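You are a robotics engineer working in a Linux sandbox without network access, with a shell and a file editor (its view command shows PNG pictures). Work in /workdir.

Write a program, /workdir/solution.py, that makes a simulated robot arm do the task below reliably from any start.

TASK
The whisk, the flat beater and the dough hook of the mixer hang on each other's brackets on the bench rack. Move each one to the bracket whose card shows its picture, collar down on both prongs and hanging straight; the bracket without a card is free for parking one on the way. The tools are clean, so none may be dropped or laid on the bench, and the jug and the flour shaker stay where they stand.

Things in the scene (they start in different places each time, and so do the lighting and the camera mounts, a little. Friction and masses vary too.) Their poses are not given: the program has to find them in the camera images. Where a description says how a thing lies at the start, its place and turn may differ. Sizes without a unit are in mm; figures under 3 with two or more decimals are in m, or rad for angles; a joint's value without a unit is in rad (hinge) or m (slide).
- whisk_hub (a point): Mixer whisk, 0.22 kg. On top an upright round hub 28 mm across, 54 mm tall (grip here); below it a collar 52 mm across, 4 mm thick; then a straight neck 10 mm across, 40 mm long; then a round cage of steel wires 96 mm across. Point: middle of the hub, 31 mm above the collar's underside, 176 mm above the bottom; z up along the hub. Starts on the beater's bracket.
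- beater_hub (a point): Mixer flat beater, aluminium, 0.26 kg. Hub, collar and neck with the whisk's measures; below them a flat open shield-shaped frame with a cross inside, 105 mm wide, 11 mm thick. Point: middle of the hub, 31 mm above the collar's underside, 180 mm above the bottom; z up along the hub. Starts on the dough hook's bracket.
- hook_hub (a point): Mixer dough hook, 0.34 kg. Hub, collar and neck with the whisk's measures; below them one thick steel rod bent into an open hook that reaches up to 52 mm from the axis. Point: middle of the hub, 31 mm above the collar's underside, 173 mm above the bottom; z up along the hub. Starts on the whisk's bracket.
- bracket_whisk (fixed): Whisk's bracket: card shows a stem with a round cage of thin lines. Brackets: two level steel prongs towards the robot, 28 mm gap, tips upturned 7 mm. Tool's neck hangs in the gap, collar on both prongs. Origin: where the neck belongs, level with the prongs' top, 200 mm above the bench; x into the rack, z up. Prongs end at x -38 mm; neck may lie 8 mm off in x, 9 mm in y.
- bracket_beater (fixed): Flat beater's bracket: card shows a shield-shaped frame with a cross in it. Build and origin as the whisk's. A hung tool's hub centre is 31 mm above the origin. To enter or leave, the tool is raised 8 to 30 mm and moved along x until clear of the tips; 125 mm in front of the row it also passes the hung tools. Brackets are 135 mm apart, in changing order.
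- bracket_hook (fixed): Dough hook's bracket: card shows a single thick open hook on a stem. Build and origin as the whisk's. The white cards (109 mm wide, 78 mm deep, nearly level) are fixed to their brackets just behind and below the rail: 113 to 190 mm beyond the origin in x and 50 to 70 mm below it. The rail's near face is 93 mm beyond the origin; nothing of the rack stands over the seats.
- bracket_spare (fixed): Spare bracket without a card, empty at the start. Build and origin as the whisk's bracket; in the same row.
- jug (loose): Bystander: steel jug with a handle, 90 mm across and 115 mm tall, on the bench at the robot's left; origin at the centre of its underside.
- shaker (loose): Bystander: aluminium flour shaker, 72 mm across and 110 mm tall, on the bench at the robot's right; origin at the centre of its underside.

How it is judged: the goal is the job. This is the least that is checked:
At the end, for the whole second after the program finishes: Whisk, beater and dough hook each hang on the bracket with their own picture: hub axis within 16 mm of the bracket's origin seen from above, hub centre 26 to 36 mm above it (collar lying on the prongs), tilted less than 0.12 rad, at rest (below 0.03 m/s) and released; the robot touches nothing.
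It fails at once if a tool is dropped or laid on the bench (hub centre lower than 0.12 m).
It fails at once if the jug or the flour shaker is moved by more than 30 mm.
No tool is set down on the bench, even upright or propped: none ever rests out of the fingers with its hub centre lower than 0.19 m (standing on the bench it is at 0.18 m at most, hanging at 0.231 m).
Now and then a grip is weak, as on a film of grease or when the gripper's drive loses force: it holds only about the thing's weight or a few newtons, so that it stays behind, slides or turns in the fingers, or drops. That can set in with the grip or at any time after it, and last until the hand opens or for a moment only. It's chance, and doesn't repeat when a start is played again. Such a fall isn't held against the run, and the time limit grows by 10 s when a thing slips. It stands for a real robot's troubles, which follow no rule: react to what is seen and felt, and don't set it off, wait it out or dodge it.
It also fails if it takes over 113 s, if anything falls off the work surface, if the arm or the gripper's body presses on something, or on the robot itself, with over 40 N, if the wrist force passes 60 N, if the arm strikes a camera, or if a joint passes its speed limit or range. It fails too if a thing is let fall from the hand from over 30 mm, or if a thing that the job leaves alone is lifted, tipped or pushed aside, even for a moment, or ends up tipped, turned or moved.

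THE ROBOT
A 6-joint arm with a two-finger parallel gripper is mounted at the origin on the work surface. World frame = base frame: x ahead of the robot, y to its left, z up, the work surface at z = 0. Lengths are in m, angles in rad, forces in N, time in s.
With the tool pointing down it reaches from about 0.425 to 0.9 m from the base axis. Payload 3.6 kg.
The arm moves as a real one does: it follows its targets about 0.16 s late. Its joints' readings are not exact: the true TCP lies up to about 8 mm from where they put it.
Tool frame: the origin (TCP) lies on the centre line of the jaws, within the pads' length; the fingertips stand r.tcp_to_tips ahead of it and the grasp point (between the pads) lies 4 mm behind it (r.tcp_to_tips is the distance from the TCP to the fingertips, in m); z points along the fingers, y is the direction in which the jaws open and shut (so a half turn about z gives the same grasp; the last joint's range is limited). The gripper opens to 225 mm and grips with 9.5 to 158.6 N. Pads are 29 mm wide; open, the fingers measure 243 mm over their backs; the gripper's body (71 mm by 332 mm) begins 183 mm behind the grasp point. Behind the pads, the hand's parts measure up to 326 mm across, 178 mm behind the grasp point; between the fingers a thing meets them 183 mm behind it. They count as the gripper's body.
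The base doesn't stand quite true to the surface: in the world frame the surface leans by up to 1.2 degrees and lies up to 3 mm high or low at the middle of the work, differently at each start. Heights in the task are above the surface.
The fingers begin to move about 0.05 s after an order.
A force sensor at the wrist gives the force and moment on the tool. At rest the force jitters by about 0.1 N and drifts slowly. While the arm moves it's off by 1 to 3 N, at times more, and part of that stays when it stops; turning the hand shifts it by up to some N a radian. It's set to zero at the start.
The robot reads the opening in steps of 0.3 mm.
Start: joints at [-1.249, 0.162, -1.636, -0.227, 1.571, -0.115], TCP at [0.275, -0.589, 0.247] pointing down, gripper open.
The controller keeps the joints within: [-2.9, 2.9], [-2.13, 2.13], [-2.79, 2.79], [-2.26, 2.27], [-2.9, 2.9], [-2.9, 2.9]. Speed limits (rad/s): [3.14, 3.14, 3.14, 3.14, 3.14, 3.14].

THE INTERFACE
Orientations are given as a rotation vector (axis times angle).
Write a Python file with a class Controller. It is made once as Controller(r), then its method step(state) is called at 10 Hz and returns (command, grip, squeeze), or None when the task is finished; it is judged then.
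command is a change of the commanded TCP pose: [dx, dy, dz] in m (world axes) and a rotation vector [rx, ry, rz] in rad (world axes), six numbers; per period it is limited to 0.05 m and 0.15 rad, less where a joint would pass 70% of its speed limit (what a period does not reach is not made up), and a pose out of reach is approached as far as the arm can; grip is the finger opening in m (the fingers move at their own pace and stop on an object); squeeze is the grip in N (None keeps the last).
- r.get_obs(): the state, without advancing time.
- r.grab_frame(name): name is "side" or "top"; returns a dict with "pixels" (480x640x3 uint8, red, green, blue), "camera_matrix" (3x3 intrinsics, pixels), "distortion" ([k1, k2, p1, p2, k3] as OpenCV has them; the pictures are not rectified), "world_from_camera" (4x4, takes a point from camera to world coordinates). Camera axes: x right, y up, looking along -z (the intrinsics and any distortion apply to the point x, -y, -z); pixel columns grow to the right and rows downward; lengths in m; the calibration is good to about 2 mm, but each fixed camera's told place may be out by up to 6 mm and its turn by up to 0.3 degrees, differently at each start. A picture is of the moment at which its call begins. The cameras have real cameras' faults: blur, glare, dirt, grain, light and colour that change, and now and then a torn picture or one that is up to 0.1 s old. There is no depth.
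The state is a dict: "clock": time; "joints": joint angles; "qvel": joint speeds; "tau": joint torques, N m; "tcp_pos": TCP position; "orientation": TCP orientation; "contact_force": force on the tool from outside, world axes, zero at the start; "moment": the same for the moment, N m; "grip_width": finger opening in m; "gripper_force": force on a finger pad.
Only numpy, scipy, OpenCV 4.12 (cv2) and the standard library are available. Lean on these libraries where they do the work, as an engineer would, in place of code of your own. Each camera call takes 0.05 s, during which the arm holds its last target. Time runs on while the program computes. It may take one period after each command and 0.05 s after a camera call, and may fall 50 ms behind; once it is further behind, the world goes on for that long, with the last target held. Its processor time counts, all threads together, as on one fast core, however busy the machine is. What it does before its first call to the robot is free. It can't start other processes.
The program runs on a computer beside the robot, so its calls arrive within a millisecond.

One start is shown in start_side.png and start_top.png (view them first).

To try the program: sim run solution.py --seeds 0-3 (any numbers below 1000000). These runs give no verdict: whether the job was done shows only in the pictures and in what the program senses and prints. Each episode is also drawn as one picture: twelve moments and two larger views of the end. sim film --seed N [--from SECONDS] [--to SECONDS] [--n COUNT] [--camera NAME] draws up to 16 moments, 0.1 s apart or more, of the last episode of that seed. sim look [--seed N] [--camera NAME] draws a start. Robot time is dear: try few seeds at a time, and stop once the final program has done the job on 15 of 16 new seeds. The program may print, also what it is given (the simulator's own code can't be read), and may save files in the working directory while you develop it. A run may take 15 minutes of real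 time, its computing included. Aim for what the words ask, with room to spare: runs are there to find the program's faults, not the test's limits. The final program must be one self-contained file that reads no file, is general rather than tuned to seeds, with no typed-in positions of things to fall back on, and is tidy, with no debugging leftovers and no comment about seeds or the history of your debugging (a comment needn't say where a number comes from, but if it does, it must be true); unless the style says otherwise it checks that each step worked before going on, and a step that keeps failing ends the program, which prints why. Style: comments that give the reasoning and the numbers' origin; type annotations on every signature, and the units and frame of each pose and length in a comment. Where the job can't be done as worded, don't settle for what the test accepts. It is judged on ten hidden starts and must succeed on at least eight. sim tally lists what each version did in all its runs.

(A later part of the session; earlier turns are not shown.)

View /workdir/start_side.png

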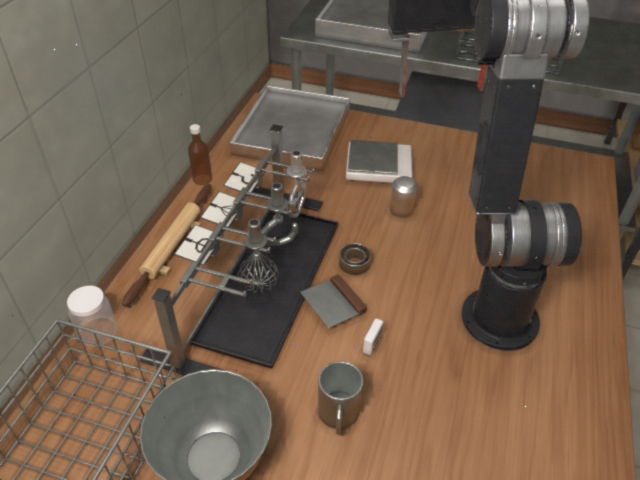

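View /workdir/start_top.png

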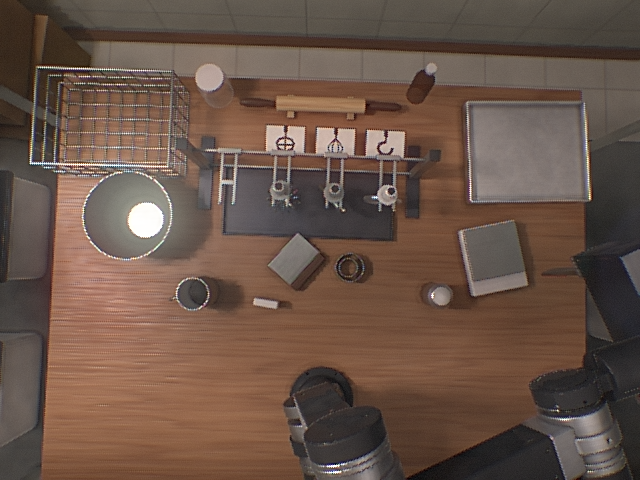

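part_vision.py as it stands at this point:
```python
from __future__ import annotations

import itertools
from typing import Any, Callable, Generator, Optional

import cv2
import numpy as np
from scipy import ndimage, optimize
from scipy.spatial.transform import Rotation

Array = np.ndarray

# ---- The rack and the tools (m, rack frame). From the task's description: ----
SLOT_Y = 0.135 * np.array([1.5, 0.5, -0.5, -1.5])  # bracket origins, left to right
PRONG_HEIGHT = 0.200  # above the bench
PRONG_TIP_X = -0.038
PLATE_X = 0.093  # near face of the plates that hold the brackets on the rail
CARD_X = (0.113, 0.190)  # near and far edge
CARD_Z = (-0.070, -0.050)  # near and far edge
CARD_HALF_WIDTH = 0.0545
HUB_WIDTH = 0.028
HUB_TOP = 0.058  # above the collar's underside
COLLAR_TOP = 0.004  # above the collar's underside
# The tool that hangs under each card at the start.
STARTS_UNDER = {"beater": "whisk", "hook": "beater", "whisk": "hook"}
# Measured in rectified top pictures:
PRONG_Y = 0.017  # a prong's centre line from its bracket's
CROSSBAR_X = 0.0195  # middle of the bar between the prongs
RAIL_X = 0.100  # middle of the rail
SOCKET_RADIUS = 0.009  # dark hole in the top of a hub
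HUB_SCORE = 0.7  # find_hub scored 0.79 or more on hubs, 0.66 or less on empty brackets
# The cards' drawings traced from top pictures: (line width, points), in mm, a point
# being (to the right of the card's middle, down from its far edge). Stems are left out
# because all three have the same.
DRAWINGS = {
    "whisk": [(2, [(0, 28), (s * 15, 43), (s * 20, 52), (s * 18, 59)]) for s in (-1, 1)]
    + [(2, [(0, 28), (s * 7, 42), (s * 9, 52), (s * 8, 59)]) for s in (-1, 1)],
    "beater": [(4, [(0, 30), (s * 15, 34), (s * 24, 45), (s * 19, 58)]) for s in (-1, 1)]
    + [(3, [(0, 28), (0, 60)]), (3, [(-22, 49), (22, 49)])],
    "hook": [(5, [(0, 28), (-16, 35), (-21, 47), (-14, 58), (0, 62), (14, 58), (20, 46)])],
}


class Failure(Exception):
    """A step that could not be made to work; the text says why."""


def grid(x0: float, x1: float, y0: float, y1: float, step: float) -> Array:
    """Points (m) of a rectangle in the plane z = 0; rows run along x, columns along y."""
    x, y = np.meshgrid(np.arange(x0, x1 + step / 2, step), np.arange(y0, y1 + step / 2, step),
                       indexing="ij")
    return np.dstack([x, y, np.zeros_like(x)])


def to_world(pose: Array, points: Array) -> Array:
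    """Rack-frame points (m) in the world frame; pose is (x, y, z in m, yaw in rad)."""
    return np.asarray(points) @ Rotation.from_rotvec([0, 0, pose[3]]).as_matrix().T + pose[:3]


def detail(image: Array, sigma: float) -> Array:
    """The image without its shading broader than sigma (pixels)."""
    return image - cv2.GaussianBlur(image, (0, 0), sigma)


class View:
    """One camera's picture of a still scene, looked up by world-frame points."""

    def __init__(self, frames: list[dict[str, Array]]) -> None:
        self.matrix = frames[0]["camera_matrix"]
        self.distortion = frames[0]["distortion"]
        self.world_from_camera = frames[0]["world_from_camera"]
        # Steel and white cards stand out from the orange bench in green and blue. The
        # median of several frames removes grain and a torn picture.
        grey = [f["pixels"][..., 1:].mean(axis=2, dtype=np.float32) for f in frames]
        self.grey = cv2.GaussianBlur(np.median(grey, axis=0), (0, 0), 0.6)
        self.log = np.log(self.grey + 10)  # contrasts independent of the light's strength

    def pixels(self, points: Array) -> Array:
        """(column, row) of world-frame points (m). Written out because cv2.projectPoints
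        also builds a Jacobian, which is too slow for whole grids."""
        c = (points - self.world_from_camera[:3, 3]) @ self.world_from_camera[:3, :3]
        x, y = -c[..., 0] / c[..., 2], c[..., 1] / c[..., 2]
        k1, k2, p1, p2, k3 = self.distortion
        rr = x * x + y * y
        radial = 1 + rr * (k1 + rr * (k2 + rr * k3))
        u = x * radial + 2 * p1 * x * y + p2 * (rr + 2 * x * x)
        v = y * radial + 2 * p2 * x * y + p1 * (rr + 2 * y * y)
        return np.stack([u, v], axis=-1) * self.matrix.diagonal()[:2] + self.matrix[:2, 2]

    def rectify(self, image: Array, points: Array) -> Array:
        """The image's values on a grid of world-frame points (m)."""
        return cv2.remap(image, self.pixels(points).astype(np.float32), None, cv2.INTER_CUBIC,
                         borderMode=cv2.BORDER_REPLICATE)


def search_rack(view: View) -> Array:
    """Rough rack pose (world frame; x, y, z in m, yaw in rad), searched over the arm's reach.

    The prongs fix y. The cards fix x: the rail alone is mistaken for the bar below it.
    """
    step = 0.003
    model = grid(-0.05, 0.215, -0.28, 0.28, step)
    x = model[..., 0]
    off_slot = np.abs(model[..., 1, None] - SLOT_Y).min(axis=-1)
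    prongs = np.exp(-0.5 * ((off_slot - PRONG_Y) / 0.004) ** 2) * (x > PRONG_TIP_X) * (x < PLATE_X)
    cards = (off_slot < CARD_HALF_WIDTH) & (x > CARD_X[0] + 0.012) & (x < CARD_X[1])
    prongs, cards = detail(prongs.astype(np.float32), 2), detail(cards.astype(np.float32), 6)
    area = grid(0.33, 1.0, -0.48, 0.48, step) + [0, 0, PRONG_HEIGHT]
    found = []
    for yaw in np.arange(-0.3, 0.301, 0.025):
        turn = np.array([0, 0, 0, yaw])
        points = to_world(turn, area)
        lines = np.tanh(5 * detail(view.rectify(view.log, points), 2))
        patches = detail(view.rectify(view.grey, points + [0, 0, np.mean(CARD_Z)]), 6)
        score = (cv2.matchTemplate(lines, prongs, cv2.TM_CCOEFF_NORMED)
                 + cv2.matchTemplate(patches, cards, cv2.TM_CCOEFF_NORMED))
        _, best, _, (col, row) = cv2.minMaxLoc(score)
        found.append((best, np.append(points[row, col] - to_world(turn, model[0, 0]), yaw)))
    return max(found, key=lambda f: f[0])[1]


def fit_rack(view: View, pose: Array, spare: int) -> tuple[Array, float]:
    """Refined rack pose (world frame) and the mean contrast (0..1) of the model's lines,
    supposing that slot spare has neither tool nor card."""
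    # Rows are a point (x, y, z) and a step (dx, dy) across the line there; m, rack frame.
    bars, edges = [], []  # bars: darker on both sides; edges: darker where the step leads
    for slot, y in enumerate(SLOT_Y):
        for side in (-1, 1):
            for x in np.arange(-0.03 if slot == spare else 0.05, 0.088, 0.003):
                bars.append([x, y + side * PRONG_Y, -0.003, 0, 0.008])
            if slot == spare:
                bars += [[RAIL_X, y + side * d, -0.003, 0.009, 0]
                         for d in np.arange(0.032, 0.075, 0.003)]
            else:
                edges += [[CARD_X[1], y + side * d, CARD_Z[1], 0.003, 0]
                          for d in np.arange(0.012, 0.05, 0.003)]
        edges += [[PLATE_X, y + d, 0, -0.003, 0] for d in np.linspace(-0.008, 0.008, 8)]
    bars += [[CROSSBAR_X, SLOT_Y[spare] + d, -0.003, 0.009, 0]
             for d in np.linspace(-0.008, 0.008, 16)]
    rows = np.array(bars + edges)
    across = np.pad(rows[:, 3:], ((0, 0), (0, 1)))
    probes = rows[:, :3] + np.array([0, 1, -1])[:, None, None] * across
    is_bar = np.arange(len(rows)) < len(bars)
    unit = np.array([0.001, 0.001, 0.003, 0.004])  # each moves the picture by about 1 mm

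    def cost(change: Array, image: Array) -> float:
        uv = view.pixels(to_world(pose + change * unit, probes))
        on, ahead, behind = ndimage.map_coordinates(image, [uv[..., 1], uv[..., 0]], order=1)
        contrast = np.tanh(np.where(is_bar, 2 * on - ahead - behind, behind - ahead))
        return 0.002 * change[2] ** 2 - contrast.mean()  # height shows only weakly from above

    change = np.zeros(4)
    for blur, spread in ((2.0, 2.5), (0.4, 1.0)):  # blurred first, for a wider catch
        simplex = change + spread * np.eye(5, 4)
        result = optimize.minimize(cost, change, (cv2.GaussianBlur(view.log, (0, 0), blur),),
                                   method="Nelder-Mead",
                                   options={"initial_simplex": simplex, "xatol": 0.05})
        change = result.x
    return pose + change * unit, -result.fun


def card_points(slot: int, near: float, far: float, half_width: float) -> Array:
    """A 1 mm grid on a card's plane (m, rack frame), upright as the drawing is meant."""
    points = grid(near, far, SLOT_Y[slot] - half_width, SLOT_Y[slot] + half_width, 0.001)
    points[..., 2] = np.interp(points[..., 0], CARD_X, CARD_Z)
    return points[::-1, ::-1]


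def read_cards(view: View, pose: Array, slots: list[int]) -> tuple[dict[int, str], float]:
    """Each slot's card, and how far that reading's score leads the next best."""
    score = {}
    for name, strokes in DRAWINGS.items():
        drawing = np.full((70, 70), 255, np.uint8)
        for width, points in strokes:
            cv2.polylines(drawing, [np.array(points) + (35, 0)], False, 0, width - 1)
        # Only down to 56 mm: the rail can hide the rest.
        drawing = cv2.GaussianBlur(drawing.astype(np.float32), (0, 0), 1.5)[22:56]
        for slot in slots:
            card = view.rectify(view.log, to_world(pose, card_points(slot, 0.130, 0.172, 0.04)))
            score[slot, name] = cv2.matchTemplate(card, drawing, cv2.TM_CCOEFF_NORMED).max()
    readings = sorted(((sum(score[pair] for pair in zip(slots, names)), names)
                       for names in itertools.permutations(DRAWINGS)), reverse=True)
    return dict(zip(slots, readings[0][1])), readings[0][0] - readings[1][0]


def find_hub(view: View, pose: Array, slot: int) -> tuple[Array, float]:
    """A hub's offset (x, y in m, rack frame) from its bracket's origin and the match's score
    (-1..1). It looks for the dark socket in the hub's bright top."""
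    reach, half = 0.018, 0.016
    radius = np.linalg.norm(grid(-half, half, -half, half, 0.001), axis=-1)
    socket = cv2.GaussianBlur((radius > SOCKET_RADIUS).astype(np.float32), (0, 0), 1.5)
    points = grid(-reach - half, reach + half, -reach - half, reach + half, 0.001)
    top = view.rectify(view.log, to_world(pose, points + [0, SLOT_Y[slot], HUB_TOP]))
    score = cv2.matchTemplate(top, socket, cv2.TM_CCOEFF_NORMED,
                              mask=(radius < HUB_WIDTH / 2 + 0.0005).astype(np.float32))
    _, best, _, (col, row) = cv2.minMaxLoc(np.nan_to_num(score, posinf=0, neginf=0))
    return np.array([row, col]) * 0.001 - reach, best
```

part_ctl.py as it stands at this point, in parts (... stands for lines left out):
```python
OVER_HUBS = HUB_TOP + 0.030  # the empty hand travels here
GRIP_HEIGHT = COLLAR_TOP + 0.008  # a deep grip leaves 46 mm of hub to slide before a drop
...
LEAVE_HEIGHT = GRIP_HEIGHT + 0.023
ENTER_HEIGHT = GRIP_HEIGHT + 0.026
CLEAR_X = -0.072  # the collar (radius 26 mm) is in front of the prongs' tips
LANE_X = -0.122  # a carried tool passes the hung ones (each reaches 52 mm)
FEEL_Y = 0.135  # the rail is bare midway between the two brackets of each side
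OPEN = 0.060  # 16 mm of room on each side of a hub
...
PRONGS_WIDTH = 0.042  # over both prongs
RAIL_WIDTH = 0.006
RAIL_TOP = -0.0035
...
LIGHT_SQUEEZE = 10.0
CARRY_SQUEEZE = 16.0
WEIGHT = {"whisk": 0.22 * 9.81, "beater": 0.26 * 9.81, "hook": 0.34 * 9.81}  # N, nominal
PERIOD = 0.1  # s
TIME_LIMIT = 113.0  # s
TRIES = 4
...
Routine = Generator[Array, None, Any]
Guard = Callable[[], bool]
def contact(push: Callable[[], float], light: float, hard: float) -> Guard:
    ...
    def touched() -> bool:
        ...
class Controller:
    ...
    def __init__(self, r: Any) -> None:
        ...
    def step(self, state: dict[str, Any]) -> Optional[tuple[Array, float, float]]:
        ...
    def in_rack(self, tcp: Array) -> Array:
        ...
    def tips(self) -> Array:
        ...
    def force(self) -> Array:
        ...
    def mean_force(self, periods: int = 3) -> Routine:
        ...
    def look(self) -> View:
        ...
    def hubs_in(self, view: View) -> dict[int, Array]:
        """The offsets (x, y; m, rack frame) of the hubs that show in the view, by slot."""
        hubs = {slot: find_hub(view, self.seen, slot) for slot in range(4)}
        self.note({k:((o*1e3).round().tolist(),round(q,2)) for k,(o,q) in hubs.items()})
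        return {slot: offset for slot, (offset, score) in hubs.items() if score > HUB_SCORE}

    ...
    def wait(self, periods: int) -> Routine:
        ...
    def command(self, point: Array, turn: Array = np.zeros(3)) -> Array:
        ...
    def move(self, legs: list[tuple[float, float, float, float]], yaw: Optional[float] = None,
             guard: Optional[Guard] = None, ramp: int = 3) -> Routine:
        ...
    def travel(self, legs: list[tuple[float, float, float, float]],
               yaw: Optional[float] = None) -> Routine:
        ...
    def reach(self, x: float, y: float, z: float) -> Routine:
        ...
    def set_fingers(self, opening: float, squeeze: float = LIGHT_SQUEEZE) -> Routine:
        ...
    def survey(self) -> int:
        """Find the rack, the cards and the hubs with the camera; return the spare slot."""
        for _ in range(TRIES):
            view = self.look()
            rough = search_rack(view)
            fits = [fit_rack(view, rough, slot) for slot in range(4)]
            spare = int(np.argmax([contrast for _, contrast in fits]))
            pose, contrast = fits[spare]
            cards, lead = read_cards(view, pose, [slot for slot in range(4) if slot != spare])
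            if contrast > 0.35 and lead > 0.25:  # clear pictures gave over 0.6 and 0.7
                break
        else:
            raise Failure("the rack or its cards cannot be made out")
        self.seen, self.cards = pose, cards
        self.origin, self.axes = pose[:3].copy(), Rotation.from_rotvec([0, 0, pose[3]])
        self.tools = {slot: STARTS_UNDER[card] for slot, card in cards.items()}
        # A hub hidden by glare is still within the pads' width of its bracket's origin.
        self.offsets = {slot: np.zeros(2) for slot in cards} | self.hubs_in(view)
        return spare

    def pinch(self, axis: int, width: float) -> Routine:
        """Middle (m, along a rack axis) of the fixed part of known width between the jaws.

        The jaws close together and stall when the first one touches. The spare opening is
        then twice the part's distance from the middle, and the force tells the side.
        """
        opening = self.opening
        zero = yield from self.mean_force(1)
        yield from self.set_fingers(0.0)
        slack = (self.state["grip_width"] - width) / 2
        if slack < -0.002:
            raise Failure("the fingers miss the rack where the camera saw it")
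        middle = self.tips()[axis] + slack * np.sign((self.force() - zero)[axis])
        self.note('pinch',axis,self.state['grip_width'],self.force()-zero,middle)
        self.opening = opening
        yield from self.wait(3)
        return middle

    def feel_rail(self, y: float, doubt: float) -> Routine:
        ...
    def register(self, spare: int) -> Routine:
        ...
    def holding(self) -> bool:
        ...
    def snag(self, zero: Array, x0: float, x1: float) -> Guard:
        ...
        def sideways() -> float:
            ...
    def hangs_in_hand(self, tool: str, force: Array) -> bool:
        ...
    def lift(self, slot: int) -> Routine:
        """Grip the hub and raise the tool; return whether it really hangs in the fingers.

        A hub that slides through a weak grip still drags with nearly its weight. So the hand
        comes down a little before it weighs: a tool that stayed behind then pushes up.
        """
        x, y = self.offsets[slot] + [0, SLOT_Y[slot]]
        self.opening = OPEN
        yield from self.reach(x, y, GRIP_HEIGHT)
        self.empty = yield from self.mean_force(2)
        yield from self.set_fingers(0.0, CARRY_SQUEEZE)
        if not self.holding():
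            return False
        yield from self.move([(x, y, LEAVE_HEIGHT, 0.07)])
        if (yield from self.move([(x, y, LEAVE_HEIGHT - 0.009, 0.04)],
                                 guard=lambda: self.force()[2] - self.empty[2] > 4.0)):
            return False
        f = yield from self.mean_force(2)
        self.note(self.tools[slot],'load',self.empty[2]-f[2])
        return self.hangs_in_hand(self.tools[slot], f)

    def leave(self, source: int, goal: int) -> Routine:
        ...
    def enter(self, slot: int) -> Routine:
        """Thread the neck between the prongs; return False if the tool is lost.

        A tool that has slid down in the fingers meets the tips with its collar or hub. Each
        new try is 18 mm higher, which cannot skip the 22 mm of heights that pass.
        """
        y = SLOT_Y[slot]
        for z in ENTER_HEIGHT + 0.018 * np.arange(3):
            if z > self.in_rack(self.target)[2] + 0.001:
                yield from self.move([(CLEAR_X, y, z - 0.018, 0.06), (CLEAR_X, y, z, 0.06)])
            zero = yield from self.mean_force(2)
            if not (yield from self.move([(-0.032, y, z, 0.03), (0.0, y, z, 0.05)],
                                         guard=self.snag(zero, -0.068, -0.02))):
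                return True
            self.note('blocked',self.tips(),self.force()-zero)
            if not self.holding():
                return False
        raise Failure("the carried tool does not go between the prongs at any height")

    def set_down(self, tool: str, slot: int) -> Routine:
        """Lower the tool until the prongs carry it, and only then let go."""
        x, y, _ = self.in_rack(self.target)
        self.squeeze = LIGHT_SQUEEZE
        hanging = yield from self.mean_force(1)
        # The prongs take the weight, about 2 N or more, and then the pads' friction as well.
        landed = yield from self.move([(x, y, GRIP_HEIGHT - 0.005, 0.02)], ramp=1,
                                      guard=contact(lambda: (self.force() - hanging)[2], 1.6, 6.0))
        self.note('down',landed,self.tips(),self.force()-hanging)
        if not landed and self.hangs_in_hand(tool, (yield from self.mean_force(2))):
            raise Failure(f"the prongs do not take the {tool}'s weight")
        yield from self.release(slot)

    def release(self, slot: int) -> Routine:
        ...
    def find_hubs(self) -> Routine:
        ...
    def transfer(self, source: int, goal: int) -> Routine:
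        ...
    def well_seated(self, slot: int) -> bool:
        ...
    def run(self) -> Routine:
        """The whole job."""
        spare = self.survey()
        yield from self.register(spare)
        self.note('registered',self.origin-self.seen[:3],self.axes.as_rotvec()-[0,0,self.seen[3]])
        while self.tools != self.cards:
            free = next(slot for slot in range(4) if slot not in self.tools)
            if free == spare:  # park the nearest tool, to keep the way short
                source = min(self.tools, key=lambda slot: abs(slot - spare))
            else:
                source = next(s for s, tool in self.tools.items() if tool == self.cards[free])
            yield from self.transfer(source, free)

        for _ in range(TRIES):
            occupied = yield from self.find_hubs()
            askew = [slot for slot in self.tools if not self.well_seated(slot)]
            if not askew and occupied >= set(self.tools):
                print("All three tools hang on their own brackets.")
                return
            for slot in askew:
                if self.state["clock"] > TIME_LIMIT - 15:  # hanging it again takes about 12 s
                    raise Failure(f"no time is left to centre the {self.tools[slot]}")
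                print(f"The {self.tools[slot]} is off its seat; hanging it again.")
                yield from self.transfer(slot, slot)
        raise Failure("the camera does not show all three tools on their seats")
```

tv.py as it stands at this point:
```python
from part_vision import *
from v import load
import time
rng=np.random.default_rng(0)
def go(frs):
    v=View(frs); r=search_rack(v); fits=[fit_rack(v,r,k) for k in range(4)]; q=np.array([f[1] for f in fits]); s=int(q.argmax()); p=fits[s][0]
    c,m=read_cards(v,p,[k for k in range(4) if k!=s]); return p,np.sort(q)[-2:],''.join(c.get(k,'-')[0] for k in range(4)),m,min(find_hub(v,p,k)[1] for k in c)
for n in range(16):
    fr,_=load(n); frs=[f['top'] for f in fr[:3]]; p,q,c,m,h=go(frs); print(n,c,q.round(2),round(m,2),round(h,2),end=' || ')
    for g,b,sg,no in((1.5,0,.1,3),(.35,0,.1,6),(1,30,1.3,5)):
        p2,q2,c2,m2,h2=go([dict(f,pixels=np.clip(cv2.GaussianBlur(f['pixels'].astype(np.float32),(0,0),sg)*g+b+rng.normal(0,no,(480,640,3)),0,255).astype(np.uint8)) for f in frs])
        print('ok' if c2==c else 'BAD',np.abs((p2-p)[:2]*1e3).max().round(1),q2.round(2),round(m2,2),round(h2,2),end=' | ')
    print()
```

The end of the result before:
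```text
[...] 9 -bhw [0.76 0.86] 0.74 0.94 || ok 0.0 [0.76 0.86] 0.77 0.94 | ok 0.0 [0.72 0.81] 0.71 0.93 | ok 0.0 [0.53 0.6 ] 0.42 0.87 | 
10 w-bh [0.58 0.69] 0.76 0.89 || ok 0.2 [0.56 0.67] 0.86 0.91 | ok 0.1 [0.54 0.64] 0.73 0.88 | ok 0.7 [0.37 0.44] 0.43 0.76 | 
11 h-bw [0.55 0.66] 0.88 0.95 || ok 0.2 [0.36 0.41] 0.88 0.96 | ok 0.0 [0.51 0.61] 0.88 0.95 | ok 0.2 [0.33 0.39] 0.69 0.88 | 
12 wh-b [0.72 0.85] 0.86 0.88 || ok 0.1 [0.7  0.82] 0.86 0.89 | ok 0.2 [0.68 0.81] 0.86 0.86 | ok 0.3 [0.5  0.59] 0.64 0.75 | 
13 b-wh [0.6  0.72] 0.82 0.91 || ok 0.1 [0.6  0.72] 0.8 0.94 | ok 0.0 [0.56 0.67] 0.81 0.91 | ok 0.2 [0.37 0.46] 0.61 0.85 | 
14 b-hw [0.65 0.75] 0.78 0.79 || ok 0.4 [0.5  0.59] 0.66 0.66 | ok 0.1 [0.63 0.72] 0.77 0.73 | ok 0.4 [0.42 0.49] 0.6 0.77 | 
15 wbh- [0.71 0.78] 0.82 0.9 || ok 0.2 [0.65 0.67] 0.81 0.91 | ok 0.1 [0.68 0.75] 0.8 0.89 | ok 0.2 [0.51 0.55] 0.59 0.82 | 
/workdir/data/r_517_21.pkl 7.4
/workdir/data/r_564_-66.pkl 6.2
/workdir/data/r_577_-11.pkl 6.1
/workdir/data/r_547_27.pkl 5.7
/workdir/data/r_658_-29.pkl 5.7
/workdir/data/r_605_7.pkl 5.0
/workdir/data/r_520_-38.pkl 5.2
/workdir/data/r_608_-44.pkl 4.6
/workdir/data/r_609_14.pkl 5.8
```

```bash
cd /workdir; python3 - <<'E'
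s=open('part_vision.py').read()
def rep(a,b):
    global s
    assert s.count(a)==1,a
    s=s.replace(a,b)
rep('''def read_cards(view: View, pose: Array, slots: list[int]) -> tuple[dict[int, str], float]:
    """Each slot's card, and how far that reading's score leads the next best."""
''','''def read_cards(view: View, pose: Array, spare: int) -> tuple[dict[int, str], float, float]:
    """The tool pictured at each slot but the spare, the drawings' mean match (-1..1) and its
    lead over the next best reading; pose is the rack's (world frame)."""
    slots = [slot for slot in range(4) if slot != spare]
''')
rep('''((sum(score[pair] for pair in zip(slots, names)), names)''','''((np.mean([score[pair] for pair in zip(slots, names)]), names)''')
rep('''    return dict(zip(slots, readings[0][1])), readings[0][0] - readings[1][0]
''','''    (match, names), (next_match, _) = readings[:2]
    return dict(zip(slots, names)), match, match - next_match


def find_rack(view: View) -> Optional[tuple[Array, dict[int, str]]]:
    """The rack's pose (world frame) and the tool pictured at each slot that has a card, or
    None if the picture is unclear. Each slot is tried as the spare one."""
    rough = search_rack(view)
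    candidates = []
    for spare in range(4):
        pose, contrast = fit_rack(view, rough, spare)
        cards, match, lead = read_cards(view, pose, spare)
        # Clear pictures gave a contrast over 0.6 and a lead over 0.24.
        clear = contrast > 0.3 and lead > 0.08
        candidates.append((contrast + match, (pose, cards) if clear else None))
    return max(candidates, key=lambda c: c[0])[1]
''')
rep('''It looks for the dark socket in the hub's bright top."""''','''It looks for the dark socket in the hub's bright top; pose is the rack's (world
    frame)."""''')
open('part_vision.py','w').write(s)
s=open('part_ctl.py').read()
a=s.index("            rough = search_rack(view)"); b=s.index("        self.origin, self.axes = pose")
s=s[:a]+'''            found = find_rack(view)
            if found:
                break
        else:
            raise Failure("the rack or its cards cannot be made out")
        pose, cards = self.seen, self.cards = found
'''+s[b:]
rep('''| self.hubs_in(view)
        return spare''','''| self.hubs_in(view)
        return next(slot for slot in range(4) if slot not in cards)''')
rep('''                print("All three tools hang on their own brackets.")
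''','''                print("Done. Hubs from their seats (x, y in mm):", ", ".join(
                    f"{tool} {np.round(1000 * self.offsets[slot])}"
                    for slot, tool in sorted(self.tools.items())))
''')
rep('''        f = yield from self.mean_force(2)
        self.note(self.tools[slot],'load',self.empty[2]-f[2])
        return self.hangs_in_hand(self.tools[slot], f)''','''        return self.hangs_in_hand(self.tools[slot], (yield from self.mean_force(2)))''')
rep('''            self.note('blocked',self.tips(),self.force()-zero)
            if not self.holding():
                return False
''','''            if not self.holding():
                return False
            print("The tool met the prongs' tips; backing off.")
''')
rep('''        if not landed and self.hangs''','''        slid = self.tips()[2] - GRIP_HEIGHT
        if slid > 0.004:
            print(f"The {tool} had slid {1000 * slid:.0f} mm in the fingers.")
        if not landed and self.hangs''')
open('part_ctl.py','w').write(s)
s=open('tv.py').read()
a=s.index("    v=View(frs)"); b=s.index("for n in")
s=s[:a]+"    v=View(frs); p,c=find_rack(v); return p,np.zeros(1),''.join(c.get(k,'-')[0] for k in range(4)),read_cards(v,p,({0,1,2,3}-set(c)).pop())[2],min(find_hub(v,p,k)[1] for k in c)\n"+s[b:]
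open('tv.py','w').write(s)
E
python3 tv.py
cat > build.sh <<'E'
cat part_head.py part_vision.py part_ctl.py | grep -v 'self.note(' > solution.py
cat part_head.py part_vision.py part_ctl.py wrap.py > dev.py
E
sh build.sh
cat > fake.py <<'E'

_B2=Controller
class Controller(_B2):
    n=0
    def enter(s,slot):
        s.n+=1
        ok=yield from _B2.enter(s,slot)
        if s.n==3: yield from s.move([(-.016,SLOT_Y[slot],ENTER_HEIGHT,.06)])
        return ok
E
cat dev.py fake.py > devf.py; sim run devf.py --seeds 9
```

```bash
cd /workdir; sed -n '/^# ---- Handling (m/,$p' solution.py; awk 'length>100' solution.py; python3 -m pyflakes solution.py 2>&1 | head
```

```text
0 bw-h [0.] 0.27 0.89 || ok 0.1 [0.] 0.3 0.91 | ok 0.2 [0.] 0.27 0.89 | ok 0.1 [0.] 0.15 0.79 | 
1 whb- [0.] 0.27 0.92 || ok 0.0 [0.] 0.31 0.94 | ok 0.0 [0.] 0.27 0.92 | ok 0.0 [0.] 0.17 0.85 | 
2 hbw- [0.] 0.26 0.89 || ok 0.1 [0.] 0.25 0.91 | ok 0.0 [0.] 0.26 0.89 | ok 0.2 [0.] 0.2 0.83 | 
3 bh-w [0.] 0.29 0.88 || ok 0.2 [0.] 0.3 0.9 | ok 0.1 [0.] 0.29 0.88 | ok 0.6 [0.] 0.19 0.77 | 
4 whb- [0.] 0.26 0.9 || ok 0.0 [0.] 0.27 0.93 | ok 0.0 [0.] 0.26 0.89 | ok 0.2 [0.] 0.2 0.77 | 
5 b-hw [0.] 0.28 0.89 || ok 0.0 [0.] 0.26 0.9 | ok 0.1 [0.] 0.28 0.88 | ok 0.4 [0.] 0.21 0.72 | 
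6 hbw- [0.] 0.26 0.93 || ok 0.1 [0.] 0.26 0.94 | ok 0.0 [0.] 0.25 0.92 | ok 0.3 [0.] 0.18 0.87 | 
7 b-hw [0.] 0.3 0.85 || BAD 0.8 [0.] 0.14 0.55 | ok 0.0 [0.] 0.3 0.84 | ok 0.1 [0.] 0.22 0.67 | 
8 -bwh [0.] 0.28 0.89 || ok 0.4 [0.] 0.26 0.9 | ok 0.1 [0.] 0.28 0.88 | ok 0.2 [0.] 0.21 0.75 | 
9 -bhw [0.] 0.25 0.94 || ok 0.0 [0.] 0.26 0.94 | ok 0.0 [0.] 0.24 0.93 | ok 0.0 [0.] 0.14 0.87 | 
10 w-bh [0.] 0.25 0.89 || ok 0.2 [0.] 0.29 0.91 | ok 0.1 [0.] 0.24 0.88 | ok 0.7 [0.] 0.14 0.76 | 
11 h-bw [0.] 0.29 0.95 || ok 0.2 [0.] 0.29 0.96 | ok 0.0 [0.] 0.29 0.95 | ok 0.2 [0.] 0.23 0.88 | 
12 wh-b [0.] 0.29 0.88 || ok 0.1 [0.] 0.29 0.89 | ok 0.2 [0.] 0.29 0.86 | ok 0.3 [0.] 0.21 0.75 | 
13 b-wh [0.] 0.27 0.91 || ok 0.1 [0.] 0.27 0.94 | ok 0.0 [0.] 0.27 0.91 | ok 0.2 [0.] 0.2 0.85 | 
14 b-hw [0.] 0.26 0.79 || ok 0.4 [0.] 0.22 0.66 | ok 0.1 [0.] 0.26 0.73 | ok 0.4 [0.] 0.2 0.77 | 
15 wbh- [0.] 0.27 0.9 || ok 0.2 [0.] 0.27 0.91 | ok 0.1 [0.] 0.27 0.89 | ok 0.2 [0.] 0.2 0.82 | 
seed 9: ran (79.25 s, 0.45 s of it while the program computed)
  peaks (forces smoothed over 0.04 s; joint_speed as a share of its limit): {'wrist_N': 26.64, 'joint_speed': 0.39}
  printed:
    0.0 {0: ([-10.0, -14.0], 0.68), 1: ([5.0, 4.0], 0.88), 2: ([0.0, 0.0], 0.94), 3: ([7.0, 2.0], 0.91)}
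    6.9 pinch 0 0.013728 [-19.6724   2.2665  17.1623] 0.09609113475951248
    11.7 touch 0.09609113475951248 -0.135 -0.006048029686154442
    14.9 pinch 0 0.012584000000000001 [-19.2641  -2.4236  17.5012] 0.09664511843576917
    18.7 touch 0.09664511843576917 0.135 -0.005252457679545318
    23.2 pinch 1 0.042042 [ 5.3477 17.5348 -6.5108] 0.20480909895161212
    23.5 registered [-0.0057  0.0007 -0.0034] [-0.0065 -0.0002  0.0124]
    35.8 down True [0.0015 0.2023 0.0126] [-1.3303 -0.2284 11.4237]
    49.4 down True [0.002  0.0675 0.0191] [-1.6206  0.0358 16.5441]
    The beater had slid 7 mm in the fingers.
    61.9 down True [-0.0149 -0.2032  0.0178] [ 1.5572 -0.2645  5.4547]
    The hook had slid 6 mm in the fingers.
    75.6 down True [ 0.0014 -0.068   0.0125] [-1.1105  0.2149 10.9421]
    77.8 {0: ([-10.0, -15.0], 0.66), 1: ([1.0, 0.0], 0.93), 2: ([2.0, -1.0], 0.88), 3: ([-2.0, -2.0], 0.87)}
    Done. Hubs from their seats (x, y in mm): beater [1. 0.], whisk [ 2. -1.], hook [-2. -2.]
    /workdir/data/r_644_54.pkl
seed 9 drawn, picture: /workdir/pics/film_27_9.png
1 run
```

```text
# ---- Handling (m, rack frame). The hand's positions are those of its fingertips. ----
OVER_HUBS = HUB_TOP + 0.030  # the empty hand travels here
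GRIP_HEIGHT = COLLAR_TOP + 0.008  # a deep grip leaves 46 mm of hub to slide before a drop
# A tool is raised high in the 8 to 30 mm allowed, since a slip can only lower it; less so on
# the way out, where the arm bobs up by 4 mm as it starts.
LEAVE_HEIGHT = GRIP_HEIGHT + 0.023
ENTER_HEIGHT = GRIP_HEIGHT + 0.026
CLEAR_X = -0.072  # the collar (radius 26 mm) is in front of the prongs' tips
LANE_X = -0.122  # a carried tool passes the hung ones (each reaches 52 mm)
FEEL_Y = 0.135  # the rail is bare midway between the two brackets of each side
OPEN = 0.060  # 16 mm of room on each side of a hub
# Measured with the fingers:
PRONGS_WIDTH = 0.042  # over both prongs
RAIL_WIDTH = 0.006
RAIL_TOP = -0.0035
# The pads held about twice the squeeze (N) in trials. That is several times a tool's weight,
# yet the tool gives way in the fingers well before the wrist's limit of 60 N.
LIGHT_SQUEEZE = 10.0
CARRY_SQUEEZE = 16.0
WEIGHT = {"whisk": 0.22 * 9.81, "beater": 0.26 * 9.81, "hook": 0.34 * 9.81}  # N, nominal
PERIOD = 0.1  # s
TIME_LIMIT = 113.0  # s
TRIES = 4

# A routine yields one change of pose per period: translation (m) and rotation vector (rad),
# both in the world frame.
Routine = Generator[Array, None, Any]
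Guard = Callable[[], bool]


def contact(push: Callable[[], float], light: float, hard: float) -> Guard:
    """A guard for push (N) passing hard once, or light twice running. A weak grip passes on
    no more force than a joint's reversal jolts the sensor by, but a jolt lasts one period."""
    readings = [0.0]

    def touched() -> bool:
        readings.append(push())
        return readings[-1] > hard or min(readings[-2:]) > light
    return touched


class Controller:
    """Runs the job as one generator, which step() advances by a period at a time."""

    def __init__(self, r: Any) -> None:
        self.robot = r
        self.state: dict[str, Any] = r.get_obs()
        self.target = np.array(self.state["tcp_pos"])  # commanded TCP (m, world frame)
        self.attitude = Rotation.from_rotvec(self.state["orientation"])  # commanded, world frame
        self.opening = OPEN
        self.squeeze = LIGHT_SQUEEZE
        self.seen = np.zeros(4)  # rack pose as the camera has it (world frame; m and rad)
        self.origin = np.zeros(3)  # rack origin as the arm has it (m, world frame)
        self.axes = Rotation.identity()  # rack axes as the arm has them (world frame)
        self.cards: dict[int, str] = {}  # slot -> tool pictured
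        self.tools: dict[int, str] = {}  # slot -> tool hanging there
        self.offsets: dict[int, Array] = {}  # slot -> hub from the origin (x, y; m, rack frame)
        self.empty = np.zeros(3)  # force read just before the last grip (N, rack axes)
        self.job = self.run()

    def step(self, state: dict[str, Any]) -> Optional[tuple[Array, float, float]]:
        self.state = state
        try:
            return next(self.job), self.opening, self.squeeze
        except StopIteration:
            return None
        except Failure as failure:
            print(f"Stopped: {failure}")
            return None

    # ---- Sensing ----

    def in_rack(self, tcp: Array) -> Array:
        """The fingertips (m, rack frame) of the downward hand whose TCP is at tcp (m, world)."""
        return self.axes.inv().apply(tcp - self.origin) - [0, 0, self.robot.tcp_to_tips]

    def tips(self) -> Array:
        """Where the fingertips are (m, rack frame)."""
        return self.in_rack(self.state["tcp_pos"])

    def force(self) -> Array:
        """Force on the hand (N, rack axes). Its zero wanders: only changes mean anything."""
        return self.axes.inv().apply(self.state["contact_force"])

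    def mean_force(self, periods: int = 3) -> Routine:
        """Stand still and return the mean force (N, rack axes)."""
        readings = []
        for _ in range(periods):
            yield np.zeros(6)
            readings.append(self.force())
        return np.mean(readings, axis=0)

    def look(self) -> View:
        """What the top camera sees now."""
        return View([self.robot.grab_frame("top") for _ in range(3)])

    def hubs_in(self, view: View) -> dict[int, Array]:
        """The offsets (x, y; m, rack frame) of the hubs that show in the view, by slot."""
        hubs = {slot: find_hub(view, self.seen, slot) for slot in range(4)}
        return {slot: offset for slot, (offset, score) in hubs.items() if score > HUB_SCORE}

    # ---- Moving ----

    def wait(self, periods: int) -> Routine:
        for _ in range(periods):
            yield np.zeros(6)

    def command(self, point: Array, turn: Array = np.zeros(3)) -> Array:
        """The command that sends the fingertips to point (m, rack frame) and turns the hand
        by turn (rotation vector, rad, world frame)."""
        shift = self.axes.apply(point - self.in_rack(self.target))
        self.target = self.target + shift
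        self.attitude = Rotation.from_rotvec(turn) * self.attitude
        return np.concatenate([shift, turn])

    def move(self, legs: list[tuple[float, float, float, float]], yaw: Optional[float] = None,
             guard: Optional[Guard] = None, ramp: int = 3) -> Routine:
        """Follow legs of (x, y, z in m in the rack frame, speed in m/s).

        yaw (rad about the rack's z; 0 has the jaws along the row) is reached at the end.
        Averaging over ramp periods rounds the corners and softens start and stop. If guard
        turns true, the hand goes back to where it then is and True is returned.
        """
        corners = np.vstack([self.in_rack(self.target), np.array(legs)[:, :3]])
        times = np.linalg.norm(np.diff(corners, axis=0), axis=1) / np.array(legs)[:, 3]
        turn = np.zeros(3)
        if yaw is not None:
            goal = self.axes * Rotation.from_euler("xz", [np.pi, yaw])
            turn = (goal * self.attitude.inv()).as_rotvec()
        periods = int(max(times.sum(), np.linalg.norm(turn) / 1.1) / PERIOD) + 1
        share = np.append(0, np.cumsum(times + 1e-9))
        progress = np.clip(np.arange(1 - ramp, periods + ramp) / periods, 0, 1)
        path = np.column_stack([np.interp(progress, share / share[-1], c) for c in corners.T])
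        smooth = np.lib.stride_tricks.sliding_window_view(
            np.column_stack([path, progress]), ramp, axis=0).mean(axis=-1)
        for before, after in zip(smooth, smooth[1:]):
            yield self.command(after[:3], turn * (after[3] - before[3]))
            if guard and guard():
                yield self.command(self.tips())
                return True
        for _ in range(2):  # the arm follows 0.16 s late
            yield np.zeros(6)
            if guard and guard():
                yield self.command(self.tips())
                return True
        return False

    def travel(self, legs: list[tuple[float, float, float, float]],
               yaw: Optional[float] = None) -> Routine:
        """A move (arguments as for move) through free space, checked for arrival."""
        start = self.force()
        if (yield from self.move(legs, yaw, lambda: np.linalg.norm(self.force() - start) > 12)):
            raise Failure("the hand ran into something")
        for _ in range(8):
            if np.linalg.norm(self.state["tcp_pos"] - self.target) < 0.002:
                return
            yield np.zeros(6)
        raise Failure("the arm does not reach its target")

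    def reach(self, x: float, y: float, z: float) -> Routine:
        """Take the empty hand to (x, y, z) (m, rack frame), over the hubs unless it is
        already right above or below that place."""
        x0, y0, _ = self.in_rack(self.target)
        legs = [(x, y, z, 0.13)]
        if np.hypot(x - x0, y - y0) > 0.005:
            legs = [(x0, y0, OVER_HUBS, 0.15), (x, y, OVER_HUBS, 0.3)] + legs
        yield from self.travel(legs)

    def set_fingers(self, opening: float, squeeze: float = LIGHT_SQUEEZE) -> Routine:
        """Order an opening (m) and wait until the fingers have stopped."""
        self.opening, self.squeeze = opening, squeeze
        yield from self.wait(2)
        for _ in range(20):
            before = self.state["grip_width"]
            yield np.zeros(6)
            if abs(self.state["grip_width"] - before) < 0.001:
                return

    # ---- Finding the rack ----

    def survey(self) -> int:
        """Find the rack, the cards and the hubs with the camera; return the spare slot."""
        for _ in range(TRIES):
            view = self.look()
            found = find_rack(view)
            if found:
                break
        else:
            raise Failure("the rack or its cards cannot be made out")
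        pose, cards = self.seen, self.cards = found
        self.origin, self.axes = pose[:3].copy(), Rotation.from_rotvec([0, 0, pose[3]])
        self.tools = {slot: STARTS_UNDER[card] for slot, card in cards.items()}
        # A hub hidden by glare is still within the pads' width of its bracket's origin.
        self.offsets = {slot: np.zeros(2) for slot in cards} | self.hubs_in(view)
        return next(slot for slot in range(4) if slot not in cards)

    def pinch(self, axis: int, width: float) -> Routine:
        """Middle (m, along a rack axis) of the fixed part of known width between the jaws.

        The jaws close together and stall when the first one touches. The spare opening is
        then twice the part's distance from the middle, and the force tells the side.
        """
        opening = self.opening
        zero = yield from self.mean_force(1)
        yield from self.set_fingers(0.0)
        slack = (self.state["grip_width"] - width) / 2
        if slack < -0.002:
            raise Failure("the fingers miss the rack where the camera saw it")
        middle = self.tips()[axis] + slack * np.sign((self.force() - zero)[axis])
        self.opening = opening
        yield from self.wait(3)
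        return middle

    def feel_rail(self, y: float, doubt: float) -> Routine:
        """Top middle of the rail (m, rack frame) at y, starting with open jaws across it.
        Its height is known to within doubt (m)."""
        x = yield from self.pinch(0, RAIL_WIDTH)
        yield from self.move([(x, y, RAIL_TOP + doubt, 0.12)])
        yield from self.set_fingers(0.0)
        zero = self.force()
        # Slowly: the arm is stiff, about 25 N per mm.
        if not (yield from self.move([(x, y, RAIL_TOP - doubt - 0.003, 0.007)], ramp=1,
                                     guard=lambda: self.force()[2] - zero[2] > 2.5)):
            raise Failure("the fingertips do not meet the rail")
        z = self.in_rack(self.target)[2]
        yield from self.move([(x, y, z + 0.010, 0.1)], ramp=1)
        return np.array([x, y, z])

    def register(self, spare: int) -> Routine:
        """Correct the rack frame by touch: two places on the rail give x, z, the row's
        direction and its slope; the spare bracket's prongs give y."""
        depth = -0.026  # beside the rail even if it is 15 mm lower than seen; above the cards
        high = 0.140  # above the rack's posts
        x, y, _ = self.in_rack(self.target)
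        yield from self.move([(x, y, high, 0.3)])
        yield from self.travel([(RAIL_X, -FEEL_Y, high, 0.45)], np.pi / 2)
        yield from self.travel([(RAIL_X, -FEEL_Y, depth, 0.18)])
        right = yield from self.feel_rail(-FEEL_Y, 0.016)  # arm 8 mm, bench 8 mm
        self.origin += self.axes.apply(right - [RAIL_X, -FEEL_Y, RAIL_TOP])

        self.opening = 0.04
        yield from self.travel([(RAIL_X, -FEEL_Y, 0.045, 0.15), (RAIL_X, FEEL_Y, 0.045, 0.3),
                                (RAIL_X, FEEL_Y, depth, 0.13)])
        left = yield from self.feel_rail(FEEL_Y, 0.011)  # 1.2 degrees of lean make 6 mm
        dx, _, dz = left - [RAIL_X, FEEL_Y, RAIL_TOP]
        rail_middle = self.origin + self.axes.apply([RAIL_X + dx / 2, 0, RAIL_TOP + dz / 2])
        self.axes = self.axes * Rotation.from_rotvec(np.array([dz, 0, -dx]) / (2 * FEEL_Y))
        self.origin = rail_middle - self.axes.apply([RAIL_X, 0, RAIL_TOP])

        self.opening = PRONGS_WIDTH + 0.046
        yield from self.travel([(RAIL_X, FEEL_Y, OVER_HUBS, 0.15),
                                (0.0, SLOT_Y[spare], OVER_HUBS, 0.3)], 0.0)
        yield from self.reach(0.0, SLOT_Y[spare], -0.014)
        y = yield from self.pinch(1, PRONGS_WIDTH)
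        self.origin += self.axes.apply([0, y - SLOT_Y[spare], 0])

    # ---- Handling the tools ----

    def holding(self) -> bool:
        """Whether the fingers are closed on something as wide as a hub."""
        return abs(self.state["grip_width"] - HUB_WIDTH) < 0.005

    def snag(self, zero: Array, x0: float, x1: float) -> Guard:
        """A guard for a carried tool that is lost or meets something sideways; zero is the
        force (N) with the tool hanging free. It is at its finest with the hand between x0
        and x1 (m, rack frame), which must be a straight stretch at a steady speed."""
        def sideways() -> float:
            return np.linalg.norm((self.force() - zero)[:2])

        touched = contact(lambda: sideways() if x0 < self.tips()[0] < x1 else 0.0, 1.3, 4.0)
        return lambda: touched() or sideways() > 7.0 or not self.holding()

    def hangs_in_hand(self, tool: str, force: Array) -> bool:
        """Whether the hand, feeling force (N, rack axes), carries the tool."""
        return self.holding() and self.empty[2] - force[2] > 0.4 * WEIGHT[tool]

    def lift(self, slot: int) -> Routine:
        """Grip the hub and raise the tool; return whether it really hangs in the fingers.

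        A hub that slides through a weak grip still drags with nearly its weight. So the hand
        comes down a little before it weighs: a tool that stayed behind then pushes up.
        """
        x, y = self.offsets[slot] + [0, SLOT_Y[slot]]
        self.opening = OPEN
        yield from self.reach(x, y, GRIP_HEIGHT)
        self.empty = yield from self.mean_force(2)
        yield from self.set_fingers(0.0, CARRY_SQUEEZE)
        if not self.holding():
            return False
        yield from self.move([(x, y, LEAVE_HEIGHT, 0.07)])
        if (yield from self.move([(x, y, LEAVE_HEIGHT - 0.009, 0.04)],
                                 guard=lambda: self.force()[2] - self.empty[2] > 4.0)):
            return False
        return self.hangs_in_hand(self.tools[slot], (yield from self.mean_force(2)))

    def leave(self, source: int, goal: int) -> Routine:
        """Carry the lifted tool off its bracket to the front of the goal's; return whether it
        got there. One that catches on the prongs' tips is brought back over its seat."""
        y0, y1, z = SLOT_Y[source], SLOT_Y[goal], LEAVE_HEIGHT
        x = self.in_rack(self.target)[0]
        # Cutting the lane's corners keeps the tool away from the jug and the shaker.
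        corner = np.sign(y1 - y0) * 0.05
        legs = [(x - 0.005, y0, z, 0.05), (-0.035, y0, z, 0.04), (CLEAR_X, y0, z, 0.08),
                (LANE_X, y0 + corner, z, 0.14), (LANE_X, y1 - corner, z, 0.22),
                (CLEAR_X, y1, ENTER_HEIGHT, 0.12)]
        if not (yield from self.move(legs, guard=self.snag(self.force(), -0.045, x - 0.01))):
            return True
        if self.holding():
            if self.tips()[0] < CLEAR_X:
                raise Failure(f"the {self.tools[source]} ran into something in front of the rack")
            yield from self.move([(0.0, y0, z, 0.05)])
        return False

    def enter(self, slot: int) -> Routine:
        """Thread the neck between the prongs; return False if the tool is lost.

        A tool that has slid down in the fingers meets the tips with its collar or hub. Each
        new try is 18 mm higher, which cannot skip the 22 mm of heights that pass.
        """
        y = SLOT_Y[slot]
        for z in ENTER_HEIGHT + 0.018 * np.arange(3):
            if z > self.in_rack(self.target)[2] + 0.001:
                yield from self.move([(CLEAR_X, y, z - 0.018, 0.06), (CLEAR_X, y, z, 0.06)])
            zero = yield from self.mean_force(2)
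            if not (yield from self.move([(-0.032, y, z, 0.03), (0.0, y, z, 0.05)],
                                         guard=self.snag(zero, -0.068, -0.02))):
                return True
            if not self.holding():
                return False
            print("The tool met the prongs' tips; backing off.")
        raise Failure("the carried tool does not go between the prongs at any height")

    def set_down(self, tool: str, slot: int) -> Routine:
        """Lower the tool until the prongs carry it, and only then let go."""
        x, y, _ = self.in_rack(self.target)
        self.squeeze = LIGHT_SQUEEZE
        hanging = yield from self.mean_force(1)
        # The prongs take the weight, about 2 N or more, and then the pads' friction as well.
        landed = yield from self.move([(x, y, GRIP_HEIGHT - 0.005, 0.02)], ramp=1,
                                      guard=contact(lambda: (self.force() - hanging)[2], 1.6, 6.0))
        slid = self.tips()[2] - GRIP_HEIGHT
        if slid > 0.004:
            print(f"The {tool} had slid {1000 * slid:.0f} mm in the fingers.")
        if not landed and self.hangs_in_hand(tool, (yield from self.mean_force(2))):
            raise Failure(f"the prongs do not take the {tool}'s weight")
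        yield from self.release(slot)

    def release(self, slot: int) -> Routine:
        """Open the fingers from a tool that rests on its bracket, and note where it is."""
        self.offsets[slot] = self.tips()[:2] - [0, SLOT_Y[slot]]
        self.opening = OPEN
        yield from self.wait(2)
        for _ in range(10):
            yield np.zeros(6)
            if self.state["grip_width"] > OPEN - 0.01:
                return
        raise Failure("the fingers do not open")

    def find_hubs(self) -> Routine:
        """Move the empty hand out of the camera's way, note where the hubs are and return the
        slots that show one."""
        self.opening = OPEN
        x, y, _ = self.in_rack(self.target)
        yield from self.travel([(x, y, OVER_HUBS, 0.15),
                                (-0.17, np.copysign(0.2, y), OVER_HUBS, 0.3)])
        hubs = self.hubs_in(self.look())
        self.offsets.update(hubs)
        return set(hubs)

    def transfer(self, source: int, goal: int) -> Routine:
        """Move a tool from one slot to another, or centre it on its own if they are the same."""
        tool = self.tools[source]
        for _ in range(TRIES):
            if not (yield from self.lift(source)):
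                if self.holding():
                    print(f"The {tool} stayed on its bracket; gripping again.")
                    yield from self.release(source)
                    continue
            elif source == goal:
                yield from self.move([(0.0, SLOT_Y[goal], LEAVE_HEIGHT, 0.04)])
                yield from self.set_down(tool, goal)
                return
            elif not (yield from self.leave(source, goal)):
                if self.holding():
                    print(f"The {tool} caught on its bracket; gripping again.")
                    yield from self.set_down(tool, source)
                    yield from self.find_hubs()  # it may have turned in the fingers
                    continue
            elif (yield from self.enter(goal)):
                yield from self.set_down(tool, goal)
                break
            print(f"The {tool} is not in the fingers; looking for it.")
            occupied = yield from self.find_hubs()
            if source not in occupied:
                if goal in occupied:
                    break
                raise Failure(f"the {tool} has fallen and hangs on no bracket")
        else:
            raise Failure(f"the {tool} cannot be got off its bracket")
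        self.tools[goal] = self.tools.pop(source)

    def well_seated(self, slot: int) -> bool:
        """Whether the hub is where it belongs: 9 mm off at most, and less towards the robot,
        since a collar that rides up the tips tilts the hub's top back over the seat."""
        x, y = self.offsets[slot]
        return -0.0045 < x < 0.0095 and abs(y) < 0.0095

    def run(self) -> Routine:
        """The whole job."""
        spare = self.survey()
        yield from self.register(spare)
        while self.tools != self.cards:
            free = next(slot for slot in range(4) if slot not in self.tools)
            if free == spare:  # park the nearest tool, to keep the way short
                source = min(self.tools, key=lambda slot: abs(slot - spare))
            else:
                source = next(s for s, tool in self.tools.items() if tool == self.cards[free])
            yield from self.transfer(source, free)

        for _ in range(TRIES):
            occupied = yield from self.find_hubs()
            askew = [slot for slot in self.tools if not self.well_seated(slot)]
            if not askew and occupied >= set(self.tools):
                print("Done. Hubs from their seats (x, y in mm):", ", ".join(
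                    f"{tool} {np.round(1000 * self.offsets[slot])}"
                    for slot, tool in sorted(self.tools.items())))
                return
            for slot in askew:
                if self.state["clock"] > TIME_LIMIT - 15:  # hanging it again takes about 12 s
                    raise Failure(f"no time is left to centre the {self.tools[slot]}")
                print(f"The {self.tools[slot]} is off its seat; hanging it again.")
                yield from self.transfer(slot, slot)
        raise Failure("the camera does not show all three tools on their seats")
```

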